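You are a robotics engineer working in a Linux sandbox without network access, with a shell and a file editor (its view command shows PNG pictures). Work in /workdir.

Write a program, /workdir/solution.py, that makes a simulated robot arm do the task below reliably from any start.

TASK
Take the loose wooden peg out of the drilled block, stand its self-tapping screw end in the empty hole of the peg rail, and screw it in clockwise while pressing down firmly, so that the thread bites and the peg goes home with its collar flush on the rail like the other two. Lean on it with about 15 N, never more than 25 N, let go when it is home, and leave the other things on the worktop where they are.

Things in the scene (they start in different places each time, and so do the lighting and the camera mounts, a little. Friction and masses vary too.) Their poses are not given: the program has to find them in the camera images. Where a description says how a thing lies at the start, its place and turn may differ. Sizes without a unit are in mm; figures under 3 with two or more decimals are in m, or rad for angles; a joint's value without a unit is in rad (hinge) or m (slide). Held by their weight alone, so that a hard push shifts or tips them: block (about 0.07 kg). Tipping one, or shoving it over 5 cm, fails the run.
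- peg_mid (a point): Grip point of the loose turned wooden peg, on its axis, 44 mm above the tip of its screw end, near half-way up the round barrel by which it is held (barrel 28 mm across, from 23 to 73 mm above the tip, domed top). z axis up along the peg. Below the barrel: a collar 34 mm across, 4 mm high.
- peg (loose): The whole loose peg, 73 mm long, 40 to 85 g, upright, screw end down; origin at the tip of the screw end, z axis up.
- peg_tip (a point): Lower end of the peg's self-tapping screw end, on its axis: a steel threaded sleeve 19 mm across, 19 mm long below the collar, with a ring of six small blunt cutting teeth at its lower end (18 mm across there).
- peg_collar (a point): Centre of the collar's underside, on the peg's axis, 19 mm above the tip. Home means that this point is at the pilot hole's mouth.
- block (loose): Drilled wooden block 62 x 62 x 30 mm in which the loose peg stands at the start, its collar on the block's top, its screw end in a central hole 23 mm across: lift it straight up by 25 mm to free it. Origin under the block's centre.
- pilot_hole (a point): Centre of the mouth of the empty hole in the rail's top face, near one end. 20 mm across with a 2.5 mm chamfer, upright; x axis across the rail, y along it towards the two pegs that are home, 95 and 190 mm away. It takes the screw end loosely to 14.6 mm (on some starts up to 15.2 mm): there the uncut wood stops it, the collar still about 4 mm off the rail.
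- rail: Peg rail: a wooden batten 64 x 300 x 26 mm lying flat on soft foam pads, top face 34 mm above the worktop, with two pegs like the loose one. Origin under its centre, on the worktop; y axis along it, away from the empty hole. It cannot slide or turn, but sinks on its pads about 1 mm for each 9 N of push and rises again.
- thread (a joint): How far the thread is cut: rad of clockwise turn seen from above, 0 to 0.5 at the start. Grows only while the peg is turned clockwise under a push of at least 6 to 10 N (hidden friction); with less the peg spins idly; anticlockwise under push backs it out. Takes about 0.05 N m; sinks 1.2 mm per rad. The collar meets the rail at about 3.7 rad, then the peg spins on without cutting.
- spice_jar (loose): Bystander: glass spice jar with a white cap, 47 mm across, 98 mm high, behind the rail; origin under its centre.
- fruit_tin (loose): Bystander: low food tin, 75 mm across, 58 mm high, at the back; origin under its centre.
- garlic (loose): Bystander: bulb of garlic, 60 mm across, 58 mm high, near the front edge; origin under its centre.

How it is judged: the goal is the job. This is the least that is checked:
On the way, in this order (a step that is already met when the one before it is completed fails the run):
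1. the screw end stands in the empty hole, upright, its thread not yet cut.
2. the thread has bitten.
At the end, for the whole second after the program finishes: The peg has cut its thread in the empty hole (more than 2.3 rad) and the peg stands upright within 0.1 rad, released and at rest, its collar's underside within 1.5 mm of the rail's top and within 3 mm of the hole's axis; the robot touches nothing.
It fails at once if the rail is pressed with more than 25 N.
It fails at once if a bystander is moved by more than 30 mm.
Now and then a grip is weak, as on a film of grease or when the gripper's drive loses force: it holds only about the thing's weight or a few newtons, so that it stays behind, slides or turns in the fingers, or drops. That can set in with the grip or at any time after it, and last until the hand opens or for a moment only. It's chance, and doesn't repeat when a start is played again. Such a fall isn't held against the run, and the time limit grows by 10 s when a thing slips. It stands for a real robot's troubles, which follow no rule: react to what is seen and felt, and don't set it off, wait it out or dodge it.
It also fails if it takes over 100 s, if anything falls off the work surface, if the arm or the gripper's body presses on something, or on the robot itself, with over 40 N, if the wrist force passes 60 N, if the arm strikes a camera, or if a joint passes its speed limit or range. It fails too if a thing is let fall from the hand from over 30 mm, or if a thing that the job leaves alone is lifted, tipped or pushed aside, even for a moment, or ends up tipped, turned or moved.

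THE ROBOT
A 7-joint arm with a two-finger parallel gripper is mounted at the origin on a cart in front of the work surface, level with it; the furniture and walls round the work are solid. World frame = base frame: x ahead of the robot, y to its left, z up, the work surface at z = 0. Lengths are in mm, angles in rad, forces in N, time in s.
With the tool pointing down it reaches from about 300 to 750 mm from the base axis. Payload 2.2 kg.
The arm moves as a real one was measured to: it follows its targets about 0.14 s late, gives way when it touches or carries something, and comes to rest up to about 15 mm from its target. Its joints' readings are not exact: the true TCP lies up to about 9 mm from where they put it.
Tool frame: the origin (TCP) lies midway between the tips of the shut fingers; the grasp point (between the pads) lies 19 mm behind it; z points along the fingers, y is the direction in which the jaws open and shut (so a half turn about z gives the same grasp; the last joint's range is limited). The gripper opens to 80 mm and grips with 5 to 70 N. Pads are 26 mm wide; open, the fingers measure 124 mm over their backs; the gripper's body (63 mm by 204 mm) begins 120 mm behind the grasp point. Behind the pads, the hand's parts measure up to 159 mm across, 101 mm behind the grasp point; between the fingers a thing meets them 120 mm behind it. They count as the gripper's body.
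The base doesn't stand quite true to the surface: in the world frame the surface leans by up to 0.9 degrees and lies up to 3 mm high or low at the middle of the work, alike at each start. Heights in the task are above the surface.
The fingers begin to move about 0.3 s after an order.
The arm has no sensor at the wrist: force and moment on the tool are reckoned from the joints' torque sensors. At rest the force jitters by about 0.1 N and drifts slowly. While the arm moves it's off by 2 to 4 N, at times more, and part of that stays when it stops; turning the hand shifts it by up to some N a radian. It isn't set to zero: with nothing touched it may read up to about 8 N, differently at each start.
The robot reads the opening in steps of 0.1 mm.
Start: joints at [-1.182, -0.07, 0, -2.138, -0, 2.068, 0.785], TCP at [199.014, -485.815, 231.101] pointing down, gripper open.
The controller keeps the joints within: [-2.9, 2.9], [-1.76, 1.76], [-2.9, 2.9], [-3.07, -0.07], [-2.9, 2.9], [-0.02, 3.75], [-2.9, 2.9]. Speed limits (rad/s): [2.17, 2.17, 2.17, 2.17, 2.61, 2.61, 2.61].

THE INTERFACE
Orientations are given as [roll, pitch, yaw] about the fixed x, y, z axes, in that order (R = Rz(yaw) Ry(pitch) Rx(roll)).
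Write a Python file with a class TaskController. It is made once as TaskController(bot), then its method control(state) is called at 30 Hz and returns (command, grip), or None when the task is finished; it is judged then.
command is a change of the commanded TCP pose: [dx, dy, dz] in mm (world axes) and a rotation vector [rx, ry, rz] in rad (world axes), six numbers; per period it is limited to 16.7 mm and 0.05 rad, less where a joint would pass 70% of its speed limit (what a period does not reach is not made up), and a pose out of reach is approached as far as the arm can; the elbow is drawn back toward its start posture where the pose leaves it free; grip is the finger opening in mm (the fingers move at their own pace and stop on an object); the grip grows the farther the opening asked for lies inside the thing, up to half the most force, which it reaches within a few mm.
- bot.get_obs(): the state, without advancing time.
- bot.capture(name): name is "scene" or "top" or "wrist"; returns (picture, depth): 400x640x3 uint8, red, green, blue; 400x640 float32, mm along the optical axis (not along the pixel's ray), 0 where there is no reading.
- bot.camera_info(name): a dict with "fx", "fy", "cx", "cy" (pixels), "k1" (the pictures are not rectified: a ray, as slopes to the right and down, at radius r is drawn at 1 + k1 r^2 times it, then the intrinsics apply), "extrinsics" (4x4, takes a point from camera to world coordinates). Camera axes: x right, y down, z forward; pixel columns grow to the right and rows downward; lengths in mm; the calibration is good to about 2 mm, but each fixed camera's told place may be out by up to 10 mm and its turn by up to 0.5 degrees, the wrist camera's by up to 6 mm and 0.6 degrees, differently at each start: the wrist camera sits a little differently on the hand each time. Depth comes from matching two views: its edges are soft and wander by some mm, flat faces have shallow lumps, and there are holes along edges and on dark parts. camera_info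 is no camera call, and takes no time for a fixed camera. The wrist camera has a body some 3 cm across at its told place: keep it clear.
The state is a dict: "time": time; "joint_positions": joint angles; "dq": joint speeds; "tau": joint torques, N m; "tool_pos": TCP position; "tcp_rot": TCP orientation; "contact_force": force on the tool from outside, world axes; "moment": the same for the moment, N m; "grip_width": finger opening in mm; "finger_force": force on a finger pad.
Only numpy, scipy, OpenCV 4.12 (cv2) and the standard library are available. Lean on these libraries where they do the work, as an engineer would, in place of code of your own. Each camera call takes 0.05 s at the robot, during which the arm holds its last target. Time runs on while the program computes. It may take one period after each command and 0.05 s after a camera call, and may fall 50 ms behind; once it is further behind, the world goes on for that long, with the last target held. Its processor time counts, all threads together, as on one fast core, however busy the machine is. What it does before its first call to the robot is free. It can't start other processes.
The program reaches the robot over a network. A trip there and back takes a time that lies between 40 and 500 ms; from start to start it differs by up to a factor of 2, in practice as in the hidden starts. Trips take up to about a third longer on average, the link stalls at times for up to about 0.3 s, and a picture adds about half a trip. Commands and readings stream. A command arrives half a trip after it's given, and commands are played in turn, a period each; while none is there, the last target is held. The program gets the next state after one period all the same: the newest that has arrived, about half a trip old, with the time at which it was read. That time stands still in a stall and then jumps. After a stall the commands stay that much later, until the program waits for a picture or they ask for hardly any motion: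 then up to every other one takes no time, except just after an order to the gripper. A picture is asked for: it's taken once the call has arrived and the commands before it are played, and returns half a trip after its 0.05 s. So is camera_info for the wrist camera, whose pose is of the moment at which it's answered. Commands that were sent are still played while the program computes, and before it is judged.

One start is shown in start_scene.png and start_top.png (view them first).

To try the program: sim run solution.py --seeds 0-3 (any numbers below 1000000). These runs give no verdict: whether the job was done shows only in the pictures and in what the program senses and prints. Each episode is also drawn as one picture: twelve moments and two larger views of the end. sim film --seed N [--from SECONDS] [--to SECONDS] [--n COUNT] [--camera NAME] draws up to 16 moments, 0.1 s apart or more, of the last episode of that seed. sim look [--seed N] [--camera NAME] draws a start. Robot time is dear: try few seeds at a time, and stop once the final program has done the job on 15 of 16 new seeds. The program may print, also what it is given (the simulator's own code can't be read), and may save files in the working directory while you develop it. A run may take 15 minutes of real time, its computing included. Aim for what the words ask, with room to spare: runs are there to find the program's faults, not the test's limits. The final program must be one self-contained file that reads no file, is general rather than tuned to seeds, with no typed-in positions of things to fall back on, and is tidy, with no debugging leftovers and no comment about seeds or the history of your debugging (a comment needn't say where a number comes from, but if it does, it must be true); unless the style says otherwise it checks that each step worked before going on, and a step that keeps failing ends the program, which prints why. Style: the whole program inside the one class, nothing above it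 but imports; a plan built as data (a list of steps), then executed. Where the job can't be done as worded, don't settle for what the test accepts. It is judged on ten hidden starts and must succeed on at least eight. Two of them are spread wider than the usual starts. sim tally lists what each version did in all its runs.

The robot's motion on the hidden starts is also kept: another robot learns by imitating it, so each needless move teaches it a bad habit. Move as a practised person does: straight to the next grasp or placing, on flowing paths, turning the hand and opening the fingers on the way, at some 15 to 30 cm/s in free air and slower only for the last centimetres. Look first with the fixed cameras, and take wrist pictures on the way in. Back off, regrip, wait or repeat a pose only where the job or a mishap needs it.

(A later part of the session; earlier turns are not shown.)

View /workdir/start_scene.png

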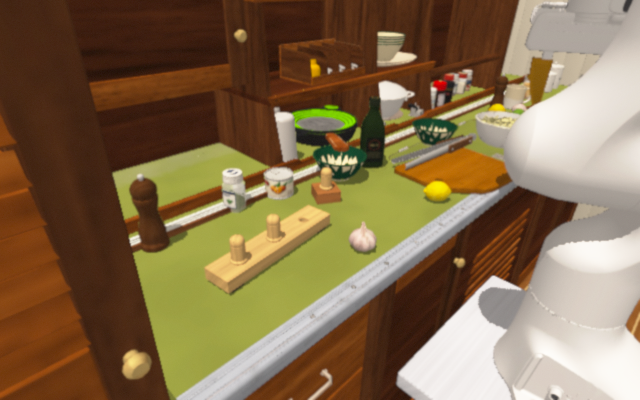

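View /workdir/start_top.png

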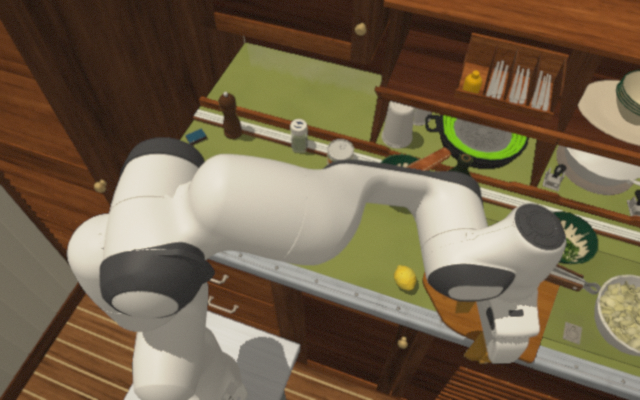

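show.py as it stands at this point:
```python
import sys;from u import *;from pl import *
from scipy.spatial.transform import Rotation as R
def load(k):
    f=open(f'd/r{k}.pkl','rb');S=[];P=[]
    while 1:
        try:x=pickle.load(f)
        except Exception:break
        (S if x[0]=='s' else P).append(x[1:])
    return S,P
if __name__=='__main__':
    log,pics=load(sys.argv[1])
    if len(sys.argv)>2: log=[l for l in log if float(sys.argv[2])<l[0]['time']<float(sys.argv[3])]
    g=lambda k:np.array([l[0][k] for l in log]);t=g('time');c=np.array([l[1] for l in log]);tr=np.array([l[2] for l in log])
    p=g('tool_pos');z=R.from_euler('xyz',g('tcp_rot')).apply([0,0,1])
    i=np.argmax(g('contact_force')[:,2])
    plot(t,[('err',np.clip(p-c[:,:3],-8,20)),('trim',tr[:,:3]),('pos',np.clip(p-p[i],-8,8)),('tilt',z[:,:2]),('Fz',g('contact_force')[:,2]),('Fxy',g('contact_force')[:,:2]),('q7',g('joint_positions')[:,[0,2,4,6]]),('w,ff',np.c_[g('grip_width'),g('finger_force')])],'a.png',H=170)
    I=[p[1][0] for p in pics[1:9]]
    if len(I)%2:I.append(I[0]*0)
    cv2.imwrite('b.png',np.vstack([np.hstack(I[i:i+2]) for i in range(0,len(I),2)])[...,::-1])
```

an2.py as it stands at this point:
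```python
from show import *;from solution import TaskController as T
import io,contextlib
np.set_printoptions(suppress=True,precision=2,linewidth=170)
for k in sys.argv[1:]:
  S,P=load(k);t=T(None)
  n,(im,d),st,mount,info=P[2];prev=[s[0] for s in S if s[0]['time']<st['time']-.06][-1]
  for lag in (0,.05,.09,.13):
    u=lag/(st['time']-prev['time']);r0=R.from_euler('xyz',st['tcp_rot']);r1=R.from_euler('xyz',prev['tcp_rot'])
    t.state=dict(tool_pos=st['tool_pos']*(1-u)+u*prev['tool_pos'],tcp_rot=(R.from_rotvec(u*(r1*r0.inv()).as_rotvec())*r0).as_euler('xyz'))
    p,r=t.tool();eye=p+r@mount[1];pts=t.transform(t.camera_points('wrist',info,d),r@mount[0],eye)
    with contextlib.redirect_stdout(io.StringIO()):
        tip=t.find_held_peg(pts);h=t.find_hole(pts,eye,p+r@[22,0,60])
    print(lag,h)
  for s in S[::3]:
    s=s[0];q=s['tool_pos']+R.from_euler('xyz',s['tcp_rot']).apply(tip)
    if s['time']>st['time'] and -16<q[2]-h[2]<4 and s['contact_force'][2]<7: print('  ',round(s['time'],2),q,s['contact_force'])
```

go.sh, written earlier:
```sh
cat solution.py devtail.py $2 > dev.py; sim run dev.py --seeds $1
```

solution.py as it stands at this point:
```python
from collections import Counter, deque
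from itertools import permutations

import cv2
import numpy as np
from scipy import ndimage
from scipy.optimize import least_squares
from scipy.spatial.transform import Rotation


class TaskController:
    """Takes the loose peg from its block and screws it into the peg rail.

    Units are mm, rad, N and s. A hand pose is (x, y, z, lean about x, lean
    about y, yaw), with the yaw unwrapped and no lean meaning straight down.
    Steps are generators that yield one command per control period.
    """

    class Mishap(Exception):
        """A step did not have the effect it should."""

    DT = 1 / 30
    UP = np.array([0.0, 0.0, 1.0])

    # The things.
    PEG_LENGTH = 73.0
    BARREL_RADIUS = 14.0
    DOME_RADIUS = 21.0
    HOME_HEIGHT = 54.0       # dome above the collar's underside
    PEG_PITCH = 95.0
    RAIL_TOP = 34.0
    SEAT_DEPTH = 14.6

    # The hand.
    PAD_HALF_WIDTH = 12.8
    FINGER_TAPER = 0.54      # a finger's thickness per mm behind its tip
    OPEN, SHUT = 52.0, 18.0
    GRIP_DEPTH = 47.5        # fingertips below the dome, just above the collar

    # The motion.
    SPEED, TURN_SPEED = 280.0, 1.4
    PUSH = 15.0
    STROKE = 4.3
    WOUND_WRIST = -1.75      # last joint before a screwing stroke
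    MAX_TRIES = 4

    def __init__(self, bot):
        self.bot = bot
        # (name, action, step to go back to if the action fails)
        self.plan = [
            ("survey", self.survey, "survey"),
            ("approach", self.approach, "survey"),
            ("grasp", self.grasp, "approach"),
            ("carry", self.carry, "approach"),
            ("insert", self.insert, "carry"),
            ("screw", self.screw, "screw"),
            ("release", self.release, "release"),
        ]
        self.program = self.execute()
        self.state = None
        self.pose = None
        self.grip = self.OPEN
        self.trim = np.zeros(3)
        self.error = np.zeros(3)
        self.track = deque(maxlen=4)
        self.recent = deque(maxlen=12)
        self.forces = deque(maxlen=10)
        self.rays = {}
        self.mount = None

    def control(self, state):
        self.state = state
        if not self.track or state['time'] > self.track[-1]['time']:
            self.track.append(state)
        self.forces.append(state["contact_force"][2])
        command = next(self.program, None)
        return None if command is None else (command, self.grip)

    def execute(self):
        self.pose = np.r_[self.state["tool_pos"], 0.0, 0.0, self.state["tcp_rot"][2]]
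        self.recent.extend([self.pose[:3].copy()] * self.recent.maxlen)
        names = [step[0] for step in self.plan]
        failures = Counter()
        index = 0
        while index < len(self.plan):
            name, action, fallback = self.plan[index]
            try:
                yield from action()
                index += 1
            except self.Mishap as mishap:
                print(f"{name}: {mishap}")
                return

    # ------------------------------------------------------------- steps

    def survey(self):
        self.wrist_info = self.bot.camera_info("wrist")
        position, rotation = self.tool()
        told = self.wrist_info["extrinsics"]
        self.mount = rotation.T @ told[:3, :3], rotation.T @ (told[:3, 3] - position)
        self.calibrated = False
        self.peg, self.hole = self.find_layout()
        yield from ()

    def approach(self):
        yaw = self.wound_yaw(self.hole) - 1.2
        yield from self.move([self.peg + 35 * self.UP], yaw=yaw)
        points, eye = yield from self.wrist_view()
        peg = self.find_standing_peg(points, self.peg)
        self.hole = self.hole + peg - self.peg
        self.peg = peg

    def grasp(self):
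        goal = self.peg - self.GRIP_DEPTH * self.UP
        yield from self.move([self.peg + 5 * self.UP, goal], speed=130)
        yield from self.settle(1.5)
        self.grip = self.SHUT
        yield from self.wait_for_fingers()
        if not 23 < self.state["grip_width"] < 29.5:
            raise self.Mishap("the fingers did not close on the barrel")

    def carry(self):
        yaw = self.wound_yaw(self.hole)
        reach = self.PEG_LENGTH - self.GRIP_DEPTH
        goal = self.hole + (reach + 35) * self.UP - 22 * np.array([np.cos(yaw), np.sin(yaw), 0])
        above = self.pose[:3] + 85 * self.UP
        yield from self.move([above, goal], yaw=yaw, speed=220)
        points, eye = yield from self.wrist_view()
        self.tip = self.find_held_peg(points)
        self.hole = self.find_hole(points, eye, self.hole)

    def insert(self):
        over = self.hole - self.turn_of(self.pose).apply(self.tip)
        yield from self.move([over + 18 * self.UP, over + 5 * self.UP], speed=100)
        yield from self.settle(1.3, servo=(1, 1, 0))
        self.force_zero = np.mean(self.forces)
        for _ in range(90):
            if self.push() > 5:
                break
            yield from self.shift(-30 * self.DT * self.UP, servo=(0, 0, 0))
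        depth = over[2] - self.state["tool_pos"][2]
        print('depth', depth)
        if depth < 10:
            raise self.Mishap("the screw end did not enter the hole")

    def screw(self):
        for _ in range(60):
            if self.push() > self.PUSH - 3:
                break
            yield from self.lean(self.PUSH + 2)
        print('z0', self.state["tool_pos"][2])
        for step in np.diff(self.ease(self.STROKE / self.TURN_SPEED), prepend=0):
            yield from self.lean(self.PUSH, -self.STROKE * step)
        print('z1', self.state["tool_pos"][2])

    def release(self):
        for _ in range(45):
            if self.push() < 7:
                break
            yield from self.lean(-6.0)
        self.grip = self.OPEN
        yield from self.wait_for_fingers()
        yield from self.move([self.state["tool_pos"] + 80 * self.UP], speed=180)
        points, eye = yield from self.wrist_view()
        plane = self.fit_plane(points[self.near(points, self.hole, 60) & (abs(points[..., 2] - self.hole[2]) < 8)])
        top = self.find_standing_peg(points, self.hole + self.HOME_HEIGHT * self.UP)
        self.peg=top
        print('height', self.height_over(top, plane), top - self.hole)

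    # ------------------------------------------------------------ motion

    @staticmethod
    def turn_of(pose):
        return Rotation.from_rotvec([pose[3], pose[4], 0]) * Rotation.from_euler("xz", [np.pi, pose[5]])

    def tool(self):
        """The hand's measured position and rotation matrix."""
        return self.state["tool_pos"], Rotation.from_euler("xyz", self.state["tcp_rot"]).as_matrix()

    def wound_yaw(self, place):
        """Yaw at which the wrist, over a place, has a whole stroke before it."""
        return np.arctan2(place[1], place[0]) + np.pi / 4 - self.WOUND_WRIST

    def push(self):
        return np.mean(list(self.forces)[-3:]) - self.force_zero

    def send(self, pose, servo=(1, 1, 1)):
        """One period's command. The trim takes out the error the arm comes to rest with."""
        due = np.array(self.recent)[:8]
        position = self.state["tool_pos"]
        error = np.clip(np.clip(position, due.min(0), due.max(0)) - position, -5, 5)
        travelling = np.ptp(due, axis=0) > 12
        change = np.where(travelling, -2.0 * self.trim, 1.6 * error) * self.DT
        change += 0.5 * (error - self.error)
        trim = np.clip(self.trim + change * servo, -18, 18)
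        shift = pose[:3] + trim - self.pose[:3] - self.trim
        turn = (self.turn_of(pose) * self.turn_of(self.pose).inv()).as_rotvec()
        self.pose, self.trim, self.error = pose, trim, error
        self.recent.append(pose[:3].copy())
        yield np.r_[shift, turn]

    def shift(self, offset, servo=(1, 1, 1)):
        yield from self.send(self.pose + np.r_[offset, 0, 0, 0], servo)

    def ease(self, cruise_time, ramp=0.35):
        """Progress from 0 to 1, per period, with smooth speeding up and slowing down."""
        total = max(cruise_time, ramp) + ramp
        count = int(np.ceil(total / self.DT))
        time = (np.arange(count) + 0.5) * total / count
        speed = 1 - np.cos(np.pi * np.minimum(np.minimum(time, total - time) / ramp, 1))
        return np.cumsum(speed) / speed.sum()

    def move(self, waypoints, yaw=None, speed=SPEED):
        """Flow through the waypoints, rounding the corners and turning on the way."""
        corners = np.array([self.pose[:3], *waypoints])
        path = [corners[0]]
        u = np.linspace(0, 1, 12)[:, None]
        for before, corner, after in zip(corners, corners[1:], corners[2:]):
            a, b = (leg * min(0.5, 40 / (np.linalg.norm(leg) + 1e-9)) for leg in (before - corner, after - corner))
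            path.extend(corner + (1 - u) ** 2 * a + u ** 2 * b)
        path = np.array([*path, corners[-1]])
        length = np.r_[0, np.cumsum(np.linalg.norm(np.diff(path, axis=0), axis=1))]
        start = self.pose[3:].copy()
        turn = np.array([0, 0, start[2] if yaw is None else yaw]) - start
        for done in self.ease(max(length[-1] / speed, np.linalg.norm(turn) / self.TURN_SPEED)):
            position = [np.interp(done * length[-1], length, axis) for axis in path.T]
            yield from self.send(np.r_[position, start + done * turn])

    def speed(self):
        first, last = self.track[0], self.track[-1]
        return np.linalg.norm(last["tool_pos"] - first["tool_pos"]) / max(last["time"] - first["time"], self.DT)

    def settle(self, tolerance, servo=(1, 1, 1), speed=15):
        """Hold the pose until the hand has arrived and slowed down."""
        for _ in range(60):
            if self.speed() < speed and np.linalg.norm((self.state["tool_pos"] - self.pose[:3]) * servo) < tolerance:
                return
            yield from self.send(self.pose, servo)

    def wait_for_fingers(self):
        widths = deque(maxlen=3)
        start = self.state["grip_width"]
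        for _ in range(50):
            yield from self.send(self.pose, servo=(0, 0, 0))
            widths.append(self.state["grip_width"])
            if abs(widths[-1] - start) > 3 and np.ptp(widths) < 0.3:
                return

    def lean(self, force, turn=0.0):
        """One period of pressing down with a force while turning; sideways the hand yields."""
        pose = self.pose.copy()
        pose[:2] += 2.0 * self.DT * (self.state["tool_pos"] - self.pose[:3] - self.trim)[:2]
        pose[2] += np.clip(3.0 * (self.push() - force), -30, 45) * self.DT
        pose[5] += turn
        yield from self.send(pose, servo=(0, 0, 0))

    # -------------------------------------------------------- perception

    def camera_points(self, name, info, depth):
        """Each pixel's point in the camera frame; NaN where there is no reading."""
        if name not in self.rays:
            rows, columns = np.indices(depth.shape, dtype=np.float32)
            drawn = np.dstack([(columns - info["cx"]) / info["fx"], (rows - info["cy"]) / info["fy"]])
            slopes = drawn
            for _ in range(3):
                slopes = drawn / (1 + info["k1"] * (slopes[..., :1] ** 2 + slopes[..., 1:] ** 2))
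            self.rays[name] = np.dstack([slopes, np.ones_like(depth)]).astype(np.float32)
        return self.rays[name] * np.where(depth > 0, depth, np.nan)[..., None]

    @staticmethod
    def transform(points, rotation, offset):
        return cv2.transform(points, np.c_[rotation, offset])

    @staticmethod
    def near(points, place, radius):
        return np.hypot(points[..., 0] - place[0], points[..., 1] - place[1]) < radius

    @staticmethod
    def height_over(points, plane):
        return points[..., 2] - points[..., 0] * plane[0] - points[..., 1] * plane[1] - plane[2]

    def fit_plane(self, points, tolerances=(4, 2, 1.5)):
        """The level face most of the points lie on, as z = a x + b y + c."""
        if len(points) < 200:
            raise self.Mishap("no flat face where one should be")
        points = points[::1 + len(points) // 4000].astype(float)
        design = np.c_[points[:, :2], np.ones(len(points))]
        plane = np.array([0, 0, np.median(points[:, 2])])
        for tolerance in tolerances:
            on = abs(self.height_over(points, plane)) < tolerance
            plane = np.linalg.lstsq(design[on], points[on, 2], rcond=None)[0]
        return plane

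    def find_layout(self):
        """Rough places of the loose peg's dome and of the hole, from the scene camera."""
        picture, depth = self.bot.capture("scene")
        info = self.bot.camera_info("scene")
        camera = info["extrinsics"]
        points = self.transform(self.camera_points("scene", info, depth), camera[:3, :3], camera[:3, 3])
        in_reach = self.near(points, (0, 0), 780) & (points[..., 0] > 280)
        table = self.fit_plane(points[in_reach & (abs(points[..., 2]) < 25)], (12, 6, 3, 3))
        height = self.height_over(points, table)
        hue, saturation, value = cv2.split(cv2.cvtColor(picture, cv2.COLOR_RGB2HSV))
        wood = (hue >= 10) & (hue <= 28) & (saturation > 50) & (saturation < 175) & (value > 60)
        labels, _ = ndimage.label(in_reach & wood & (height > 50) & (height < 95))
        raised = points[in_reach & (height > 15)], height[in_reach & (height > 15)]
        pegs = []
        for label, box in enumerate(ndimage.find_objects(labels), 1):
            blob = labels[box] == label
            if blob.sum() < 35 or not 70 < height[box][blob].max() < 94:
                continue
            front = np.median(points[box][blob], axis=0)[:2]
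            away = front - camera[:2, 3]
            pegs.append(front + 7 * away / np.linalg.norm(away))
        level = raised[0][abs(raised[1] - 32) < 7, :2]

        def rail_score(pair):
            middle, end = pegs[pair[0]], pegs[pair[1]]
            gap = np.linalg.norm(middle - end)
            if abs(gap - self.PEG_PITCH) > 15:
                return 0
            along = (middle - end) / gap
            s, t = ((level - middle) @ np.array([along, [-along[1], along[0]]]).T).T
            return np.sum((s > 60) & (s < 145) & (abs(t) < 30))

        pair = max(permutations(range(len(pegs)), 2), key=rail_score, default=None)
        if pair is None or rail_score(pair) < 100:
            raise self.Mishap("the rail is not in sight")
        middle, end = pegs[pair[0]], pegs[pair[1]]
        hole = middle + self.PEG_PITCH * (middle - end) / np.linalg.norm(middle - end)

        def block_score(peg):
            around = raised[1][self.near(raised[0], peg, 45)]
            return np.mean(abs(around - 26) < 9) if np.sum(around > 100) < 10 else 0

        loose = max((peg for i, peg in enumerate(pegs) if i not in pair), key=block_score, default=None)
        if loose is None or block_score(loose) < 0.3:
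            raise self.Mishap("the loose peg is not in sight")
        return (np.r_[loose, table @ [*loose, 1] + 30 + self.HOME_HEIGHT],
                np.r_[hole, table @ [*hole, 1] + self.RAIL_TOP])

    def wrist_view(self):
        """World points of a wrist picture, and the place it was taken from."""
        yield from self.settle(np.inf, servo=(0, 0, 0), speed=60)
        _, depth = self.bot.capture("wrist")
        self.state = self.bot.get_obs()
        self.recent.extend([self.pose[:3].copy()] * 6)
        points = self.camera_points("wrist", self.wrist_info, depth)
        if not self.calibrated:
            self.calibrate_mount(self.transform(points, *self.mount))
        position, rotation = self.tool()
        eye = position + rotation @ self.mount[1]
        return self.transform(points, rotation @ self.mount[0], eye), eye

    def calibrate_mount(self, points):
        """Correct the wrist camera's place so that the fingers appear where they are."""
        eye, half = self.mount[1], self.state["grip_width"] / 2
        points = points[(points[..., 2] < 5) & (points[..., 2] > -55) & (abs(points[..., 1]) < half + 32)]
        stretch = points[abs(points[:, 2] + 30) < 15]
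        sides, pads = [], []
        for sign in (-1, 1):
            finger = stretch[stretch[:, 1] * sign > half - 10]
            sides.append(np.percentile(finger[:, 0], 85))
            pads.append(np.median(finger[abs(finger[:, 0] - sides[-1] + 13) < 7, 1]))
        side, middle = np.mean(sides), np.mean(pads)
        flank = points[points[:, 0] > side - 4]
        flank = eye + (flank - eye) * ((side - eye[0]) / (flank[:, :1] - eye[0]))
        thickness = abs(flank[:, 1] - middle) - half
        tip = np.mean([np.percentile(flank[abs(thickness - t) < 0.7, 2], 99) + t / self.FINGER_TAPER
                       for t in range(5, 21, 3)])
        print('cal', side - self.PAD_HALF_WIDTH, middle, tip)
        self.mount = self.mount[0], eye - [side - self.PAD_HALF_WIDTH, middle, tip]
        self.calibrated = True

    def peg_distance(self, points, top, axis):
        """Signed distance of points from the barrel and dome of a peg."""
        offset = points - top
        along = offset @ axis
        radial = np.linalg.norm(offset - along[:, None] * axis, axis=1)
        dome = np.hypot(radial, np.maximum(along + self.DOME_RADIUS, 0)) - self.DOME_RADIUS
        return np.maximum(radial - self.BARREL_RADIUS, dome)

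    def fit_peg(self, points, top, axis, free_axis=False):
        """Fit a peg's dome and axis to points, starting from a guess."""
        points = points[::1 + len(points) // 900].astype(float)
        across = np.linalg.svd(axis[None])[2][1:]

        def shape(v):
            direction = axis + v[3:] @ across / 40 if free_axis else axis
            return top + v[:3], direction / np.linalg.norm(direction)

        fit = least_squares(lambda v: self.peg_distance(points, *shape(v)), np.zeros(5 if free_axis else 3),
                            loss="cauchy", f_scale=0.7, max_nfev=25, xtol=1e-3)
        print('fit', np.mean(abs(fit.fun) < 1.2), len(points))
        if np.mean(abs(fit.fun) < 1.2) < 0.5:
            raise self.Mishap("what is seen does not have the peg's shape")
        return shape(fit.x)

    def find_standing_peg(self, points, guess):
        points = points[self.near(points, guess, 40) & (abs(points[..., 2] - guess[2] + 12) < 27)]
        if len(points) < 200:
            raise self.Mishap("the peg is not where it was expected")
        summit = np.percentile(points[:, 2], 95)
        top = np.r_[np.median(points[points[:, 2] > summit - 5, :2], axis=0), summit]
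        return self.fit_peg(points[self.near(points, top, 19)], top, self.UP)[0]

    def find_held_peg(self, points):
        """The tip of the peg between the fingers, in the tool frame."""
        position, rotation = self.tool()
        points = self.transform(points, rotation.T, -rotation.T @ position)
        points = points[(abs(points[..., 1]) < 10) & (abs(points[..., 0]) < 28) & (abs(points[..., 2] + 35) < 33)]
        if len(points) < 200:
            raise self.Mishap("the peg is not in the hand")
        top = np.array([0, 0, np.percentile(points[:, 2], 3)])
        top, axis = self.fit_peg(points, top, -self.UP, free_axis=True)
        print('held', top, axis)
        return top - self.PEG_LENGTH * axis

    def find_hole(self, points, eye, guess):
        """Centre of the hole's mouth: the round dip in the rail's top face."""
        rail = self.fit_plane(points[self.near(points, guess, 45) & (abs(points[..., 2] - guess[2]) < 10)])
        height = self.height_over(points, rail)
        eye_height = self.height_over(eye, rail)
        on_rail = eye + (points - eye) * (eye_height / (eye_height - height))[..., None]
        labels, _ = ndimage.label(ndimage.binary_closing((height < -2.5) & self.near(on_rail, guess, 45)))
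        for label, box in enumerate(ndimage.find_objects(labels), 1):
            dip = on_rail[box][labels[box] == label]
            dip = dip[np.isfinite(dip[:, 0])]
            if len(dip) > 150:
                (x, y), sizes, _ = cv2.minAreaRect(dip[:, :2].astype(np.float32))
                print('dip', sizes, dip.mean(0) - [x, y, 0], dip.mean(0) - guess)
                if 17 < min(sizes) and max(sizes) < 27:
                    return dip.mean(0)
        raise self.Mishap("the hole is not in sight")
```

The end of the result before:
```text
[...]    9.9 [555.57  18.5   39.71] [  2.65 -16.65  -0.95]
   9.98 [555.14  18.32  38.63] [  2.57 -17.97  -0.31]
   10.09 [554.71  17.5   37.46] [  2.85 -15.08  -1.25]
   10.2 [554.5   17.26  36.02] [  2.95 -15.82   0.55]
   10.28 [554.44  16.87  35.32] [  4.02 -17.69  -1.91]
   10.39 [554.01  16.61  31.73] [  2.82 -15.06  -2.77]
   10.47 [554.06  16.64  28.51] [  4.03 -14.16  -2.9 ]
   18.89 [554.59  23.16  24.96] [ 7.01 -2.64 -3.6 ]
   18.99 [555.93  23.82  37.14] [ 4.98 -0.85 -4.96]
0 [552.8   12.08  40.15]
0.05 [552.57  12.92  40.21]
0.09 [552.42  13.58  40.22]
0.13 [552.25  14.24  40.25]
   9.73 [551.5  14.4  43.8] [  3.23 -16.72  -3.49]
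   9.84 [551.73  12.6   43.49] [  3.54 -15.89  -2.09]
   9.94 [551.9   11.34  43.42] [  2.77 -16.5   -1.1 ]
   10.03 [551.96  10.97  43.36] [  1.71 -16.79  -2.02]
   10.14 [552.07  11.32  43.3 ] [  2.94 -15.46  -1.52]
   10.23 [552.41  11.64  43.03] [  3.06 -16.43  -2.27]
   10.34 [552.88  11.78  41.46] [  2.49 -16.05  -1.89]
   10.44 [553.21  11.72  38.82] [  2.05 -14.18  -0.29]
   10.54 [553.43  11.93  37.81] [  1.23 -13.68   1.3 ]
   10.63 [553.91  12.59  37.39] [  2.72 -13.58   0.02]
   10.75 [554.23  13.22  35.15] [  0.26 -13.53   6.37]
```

```bash
cd /workdir; cat > ed.py <<'E'
import re
s=open('solution.py').read()
def sub(name,new):
    global s
    m=re.search(r'    def '+name+r'\(.*?(?=\n    (def |@|# ---)|\Z)',s,re.S); s=s[:m.start()]+new.strip('\n')+'\n'+s[m.end():]
def rep(a,b):
    global s
    assert a in s,a
    s=s.replace(a,b)
def save(): open('solution.py','w').write(s)
E
python3 - <<'E'
exec(open('ed.py').read())
sub('ease','''
    def ease(self, cruise_time, rise=0.35, fall=0.65):
        """Progress from 0 to 1, per period, with smooth speeding up and slowing down."""
        total = max(cruise_time + (rise + fall) / 2, 0.8 * (rise + fall))
        count = int(np.ceil(total / self.DT))
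        time = (np.arange(count) + 0.5) * total / count
        speed = (1 - np.cos(np.pi * np.minimum(time / rise, 1))) * (1 - np.cos(np.pi * np.minimum((total - time) / fall, 1)))
        return np.cumsum(speed) / speed.sum()
''')
sub('wrist_view','''
    def wrist_view(self):
        """World points of a wrist picture, and the place it was taken from."""
        yield from self.settle(np.inf, speed=50)
        before = self.state
        _, depth = self.bot.capture("wrist")
        after = self.bot.get_obs()
        self.recent.extend([self.pose[:3].copy()] * 6)
        back = self.PICTURE_AGE / max(after["time"] - before["time"], self.PICTURE_AGE)
        position = back * before["tool_pos"] + (1 - back) * after["tool_pos"]
        rotation = Rotation.from_euler("xyz", [before["tcp_rot"], after["tcp_rot"]]).mean([back, 1 - back]).as_matrix()
        self.state = dict(after, tool_pos=position, tcp_rot=Rotation.from_matrix(rotation).as_euler("xyz"))
        points = self.camera_points("wrist", self.wrist_info, depth)
        if not self.calibrated:
            self.calibrate_mount(self.transform(points, *self.mount))
        eye = position + rotation @ self.mount[1]
        return self.transform(points, rotation @ self.mount[0], eye), eye
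''')
rep("    MAX_TRIES = 4\n","    MAX_TRIES = 4\n    PICTURE_AGE = 0.08\n")
rep("(eye_height / (eye_height - height))","((eye_height + 2.5) / (eye_height - height))")
rep("return dip.mean(0)\n","return dip.mean(0) + 2.5 * self.UP\n")
rep("(reach + 35) * self.UP - 22 *","(reach + 30) * self.UP - 15 *")
rep("self.settle(1.5)","self.settle(2.2)")
sub('insert','''
    def insert(self):
        over = self.hole - self.turn_of(self.pose).apply(self.tip)
        start = self.pose[:3].copy()
        aim = iter(self.ease(0.0))
        free = []
        for _ in range(180):
            position = self.state["tool_pos"]
            depth = over[2] - position[2]
            if depth < -1.5:
                free.append(self.state["contact_force"][2])
                self.force_zero = np.mean(free)
            if self.push() > (4 if depth > 12 else 9) and self.speed() < 8:
                break
            pose = self.pose.copy()
            pose[:2] = start[:2] + next(aim, 1.0) * (over - start)[:2]
            astray = np.linalg.norm((position - over)[:2]) > 1.2
            if not (astray and depth < 0 and pose[2] - over[2] < 4):
                pose[2] -= np.clip(4 * (11 - self.push()), 0, 28) * self.DT
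            yield from self.send(pose, servo=(depth < 0, depth < 0, 0))
        print('depth', depth, (position - over)[:2], self.force_zero)
        if depth < 12:
            raise self.Mishap("the screw end did not enter the hole")
''')
rep("self.ease(self.STROKE / self.TURN_SPEED)","self.ease(self.STROKE / self.TURN_SPEED, fall=0.35)")
save()
E
sh go.sh 0-0 x1.py; python3 show.py 12; python3 an.py 12
```

View /workdir/a.png

```text
seed 0: ran (11.4 s)
  peaks (forces smoothed over 0.04 s; joint_speed as a share of its limit): {'wrist_N': 9.08, 'joint_speed': 0.37}
  printed:
    log 12
    cal -3.1501684 2.418641 0.6165630903589004
    fit 0.9084507042253521 710
    fit 0.9527272727272728 825
    held [  2.4   -0.18 -47.42] [-0.01 -0.01 -1.  ]
    dip (14.974738121032715, 64.34520721435547) [ 1.05  0.06 37.62] [-36.13  -4.17  -2.7 ]
    dip (21.021825790405273, 17.343477249145508) [ 0.32 -0.14 37.79] [-0.28  1.71 -2.54]
    depth 2.619690037377289 [ 0.65 -0.78] -2.8685509079899654
    insert: the screw end did not enter the hole
    survey@0.0 approach@0.0 grasp@2.9 carry@5.0 insert@7.2
seed 0 drawn, picture: /workdir/pics/film_13_0.png
1 run
[ -0.   -0.  312.3   1. ]
t 2.9 2.7 p [ 455.34 -186.44  118.23] [ 452.9  -185.53  117.97] v [ 10.11 -16.57   6.13] -0.04412307874497239 table 3.5812204256081293
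    [ 470.58 -194.61   87.15] 49.76611399435694 83.70609086363874
t 7.1667 6.9667 p [562.37   5.49  94.24] [558.96   6.99  93.6 ] v [ 16.33 -22.77   9.3 ] -0.04607796125084152 table 6.697103760847243
    [656.61  84.79 108.08] 67.09491720696008 101.0647316454184
```

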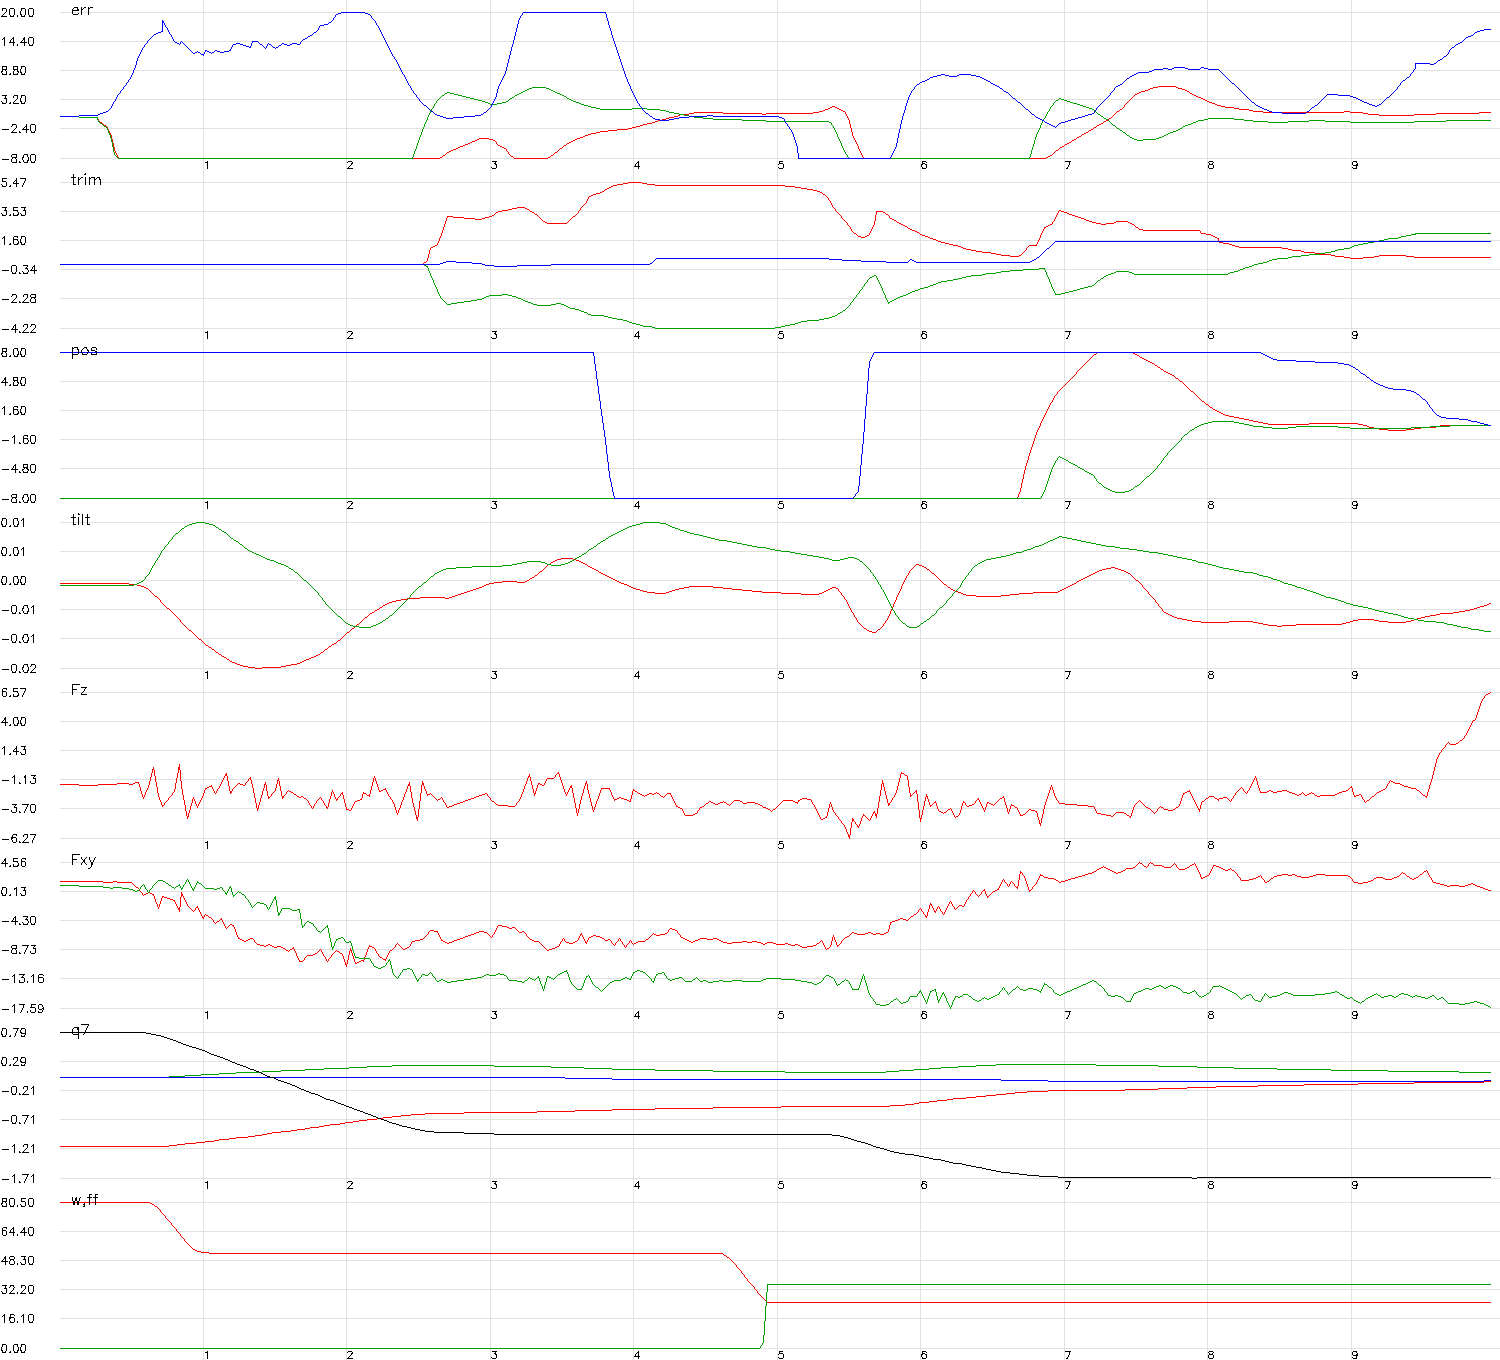

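```bash
cd /workdir; python3 - <<'E'
from show import *
I=[]
for k in (10,11,12):
    S,P=load(k);im,d=P[2][1]
    I.append(np.hstack([cv2.resize(x[150:350,280:440],None,fx=3,fy=3,interpolation=0) for x in (im[...,::-1],cv2.applyColorMap(np.clip((d-150)*2,0,255).astype(np.uint8),2))]))
cv2.imwrite('a.png',np.vstack(I[1:]))
E
python3 an2.py 12
```

View /workdir/a.png

View /workdir/pics/film_13_0.png

```text
0 [553.83  12.91  40.52]
0.05 [552.94  13.32  40.38]
0.09 [552.23  13.65  40.27]
0.13 [551.52  13.94  40.16]
   9.03 [552.99  12.26  43.92] [  1.37 -16.5   -2.58]
   9.13 [552.62  12.18  42.67] [  1.54 -15.92  -2.81]
   9.24 [552.29  12.17  41.79] [  1.91 -15.81  -1.91]
   9.33 [552.24  12.18  41.55] [  2.47 -15.54  -1.45]
   9.43 [552.39  12.21  41.36] [  1.89 -15.95  -1.95]
   9.53 [552.59  12.29  40.2 ] [  3.31 -16.12  -2.71]
   9.63 [552.79  12.38  38.44] [  1.07 -15.94   1.49]
   9.72 [552.84  12.41  38.36] [  1.06 -16.98   1.92]
   9.84 [552.88  12.42  38.08] [  1.23 -16.7    4.  ]
   9.93 [552.92  12.45  37.76] [  0.37 -17.05   6.3 ]
```

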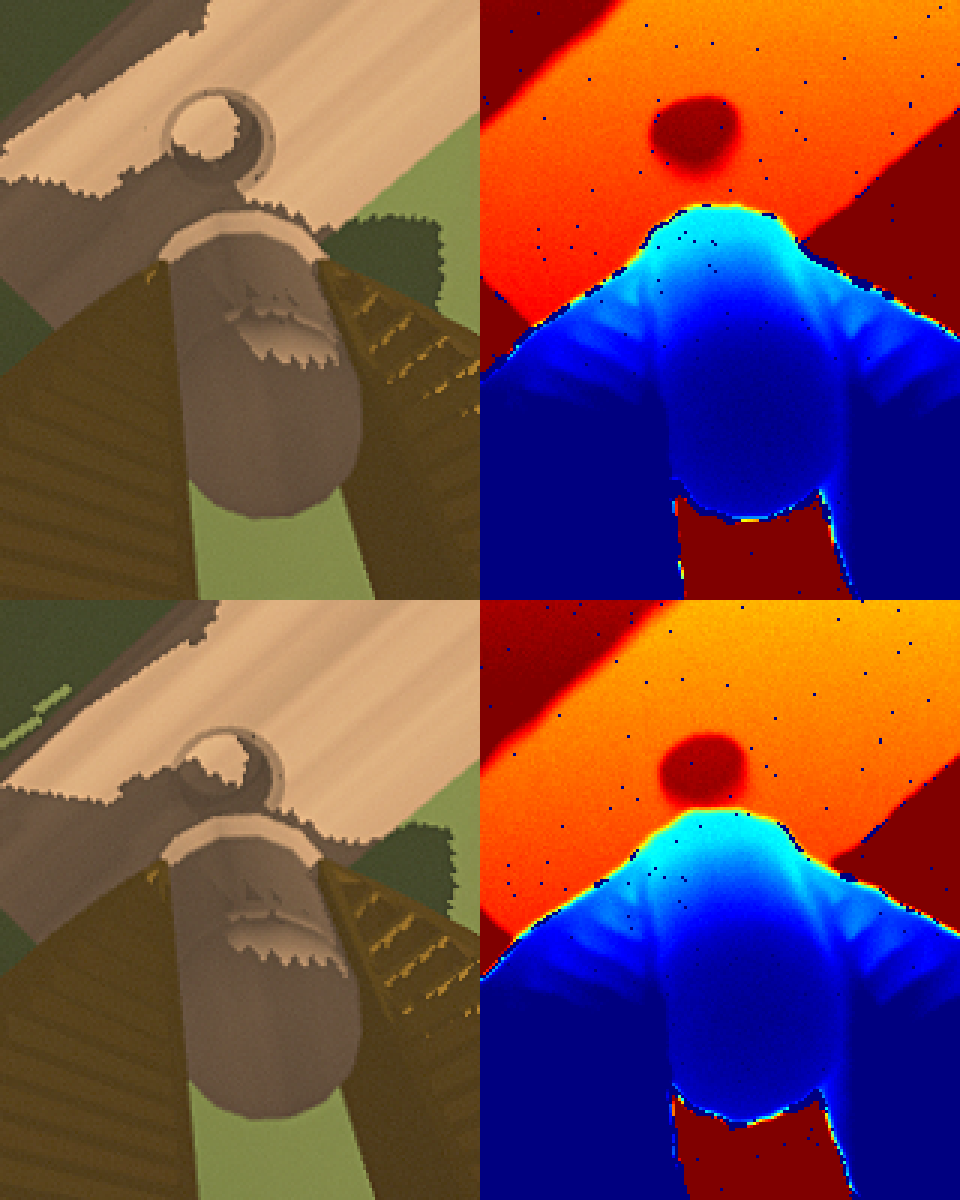

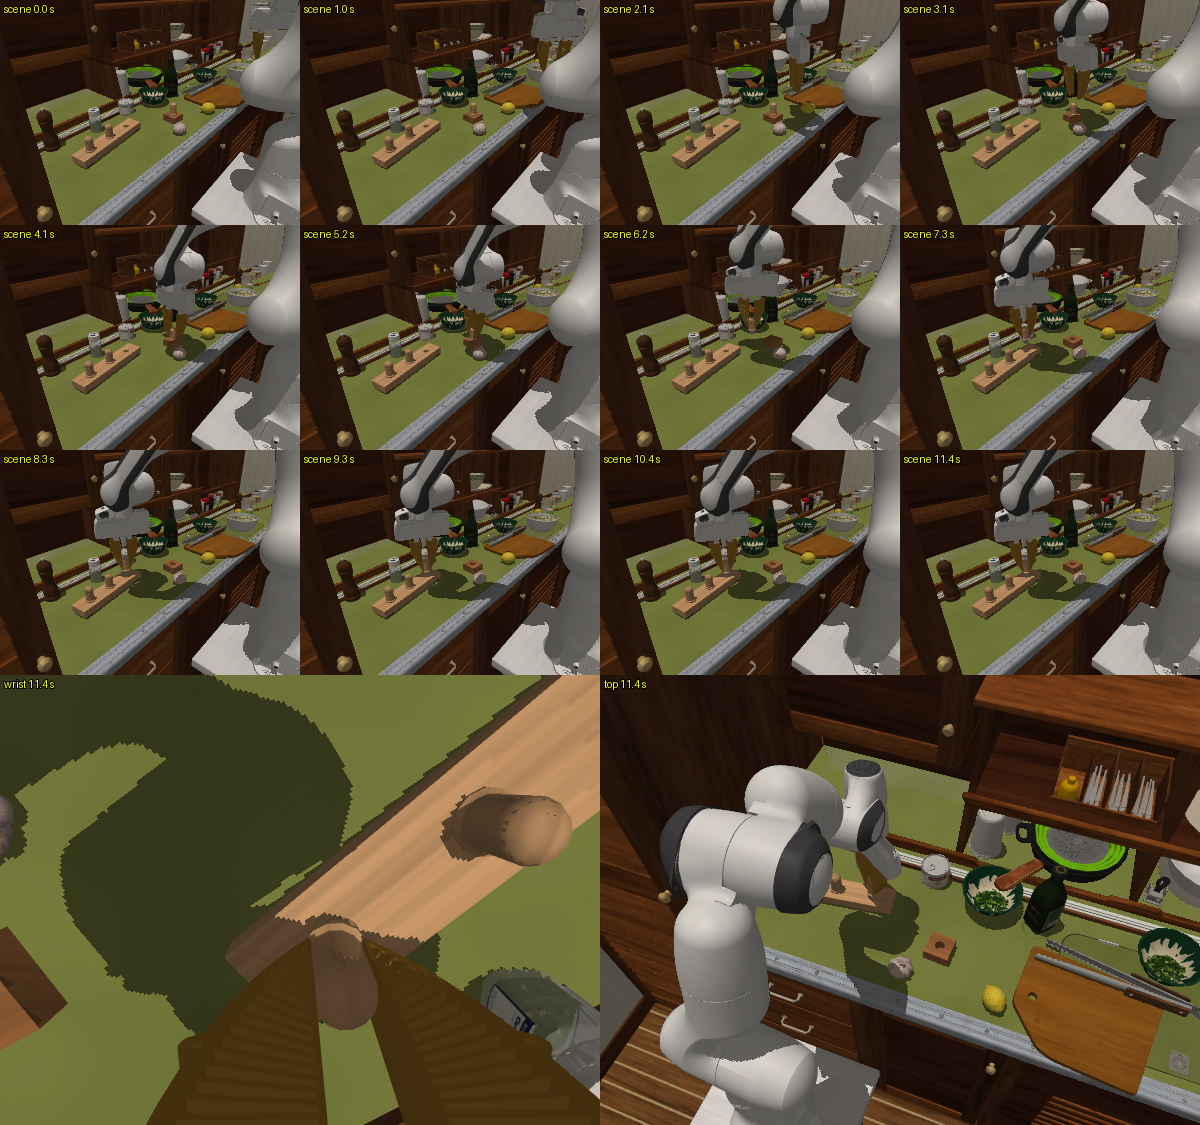

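```bash
cd /workdir; python3 - <<'E'
exec(open('ed.py').read())
s+='''
    def refine_hole(self, picture, camera, centre):
        """Depth edges wander, so centre the chamfer's two rims on the picture's edges."""
        rotation, eye = camera
        info = self.wrist_info
        shade = cv2.GaussianBlur(np.log(picture.astype(np.float32).sum(2) + 10), (0, 0), 0.7)
        grid = np.arange(-3, 3.1, 0.25)
        shifts = np.array([[x, y, 0] for x in grid for y in grid])
        angles = np.linspace(0, 2 * np.pi, 48, endpoint=False)
        spokes = np.c_[np.cos(angles), np.sin(angles), 0 * angles]

        def ring(radius, drop):
            seen = (centre - eye - drop * self.UP + shifts[:, None] + radius * spokes) @ rotation
            slopes = seen[..., :2] / seen[..., 2:]
            slopes *= 1 + info["k1"] * (slopes ** 2).sum(-1, keepdims=True)
            pixels = slopes * [info["fx"], info["fy"]] + [info["cx"], info["cy"]]
            return cv2.remap(shade, pixels.astype(np.float32), None, cv2.INTER_LINEAR)

        score = sum(np.sqrt(np.minimum(abs(ring(radius + 0.5, drop) - ring(radius - 0.5, drop)), 0.15)).mean(1)
                    for radius, drop in ((12.5, 0.0), (10.0, 2.5)))
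        self.score=score.reshape(25,25)
        return centre + shifts[np.argmax(score)]
'''
save()
E
cat > an3.py <<'E'
from show import *;from solution import TaskController as T
import io,contextlib
np.set_printoptions(suppress=True,precision=2,linewidth=170)
L=[]
log,pics=pickle.load(open('d/p.pkl','rb'))
if len(sys.argv)<2:
  for (im,d),ci,st in pics[3:8]:
    E=ci['extrinsics'];L.append((im,d,ci,E[:3,:3],E[:3,3],np.array([550,15,39.])))
for k in sys.argv[1:] or (10,11,12):
    S,P=load(k);n,(im,d),st,mount,info=P[2];t=T(None);t.state=st;p,r=t.tool();L.append((im,d,info,r@mount[0],p+r@mount[1],p+r@[20,0,58]))
out=[]
for im,d,ci,r,e,g in L:
    t=T(None);t.wrist_info=ci;pts=t.transform(t.camera_points('wrist',ci,d),r,e)
    with contextlib.redirect_stdout(io.StringIO()): h=t.find_hole(pts,e,g)
    h2=t.refine_hole(im,(r,e),h);print(h,h2-h,t.score.max(),np.median(t.score))
    def pr(X):
        s=(X-e)@r;s=s[...,:2]/s[...,2:];s=s*(1+ci['k1']*(s**2).sum(-1,keepdims=True));return s*ci['fx']+[ci['cx'],ci['cy']]
    c=pr(h).astype(int);v=im[c[1]-30:c[1]+30,c[0]-30:c[0]+30,::-1];v=cv2.resize((v*(255/v.max())).astype(np.uint8),None,fx=5,fy=5,interpolation=0)
    a=np.linspace(0,6.28,16)
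    for q in pr(h2+12.5*np.c_[np.cos(a),np.sin(a),0*a]): cv2.circle(v,((q-c+30.5)*5).astype(int).tolist(),2,(255,0,0),-1)
    out.append(np.hstack([v,cv2.resize(cv2.applyColorMap(cv2.normalize(t.score,None,0,255,32).astype(np.uint8),2),(300,300),interpolation=0)]))
if len(out)%2: out.append(out[0]*0)
cv2.imwrite('a.png',np.vstack([np.hstack(out[i:i+2]) for i in range(0,len(out),2)]))
E
python3 an3.py
```

View /workdir/a.png

```text
[557.33  14.57  39.52] [ 0.5  -0.25  0.  ] 0.37749267 0.25847965
[557.42  15.77  39.4 ] [ 0.25 -0.25  0.  ] 0.39602363 0.26028955
[555.97  12.65  39.37] [ 0.5  -0.25  0.  ] 0.61701787 0.43683752
[552.87  12.08  39.51] [0. 0. 0.] 0.5774909 0.4045872
[551.23  15.01  39.56] [-0.5  0.   0. ] 0.4268124 0.29222116
[556.32  18.52  38.61] [0.25 0.   0.  ] 0.73589164 0.49321157
[553.45  11.87  40.17] [ 0.5  -0.25  0.  ] 0.6462054 0.4359226
[553.82  12.91  40.53] [ 1.75 -0.75  0.  ] 0.62044954 0.44015157
```

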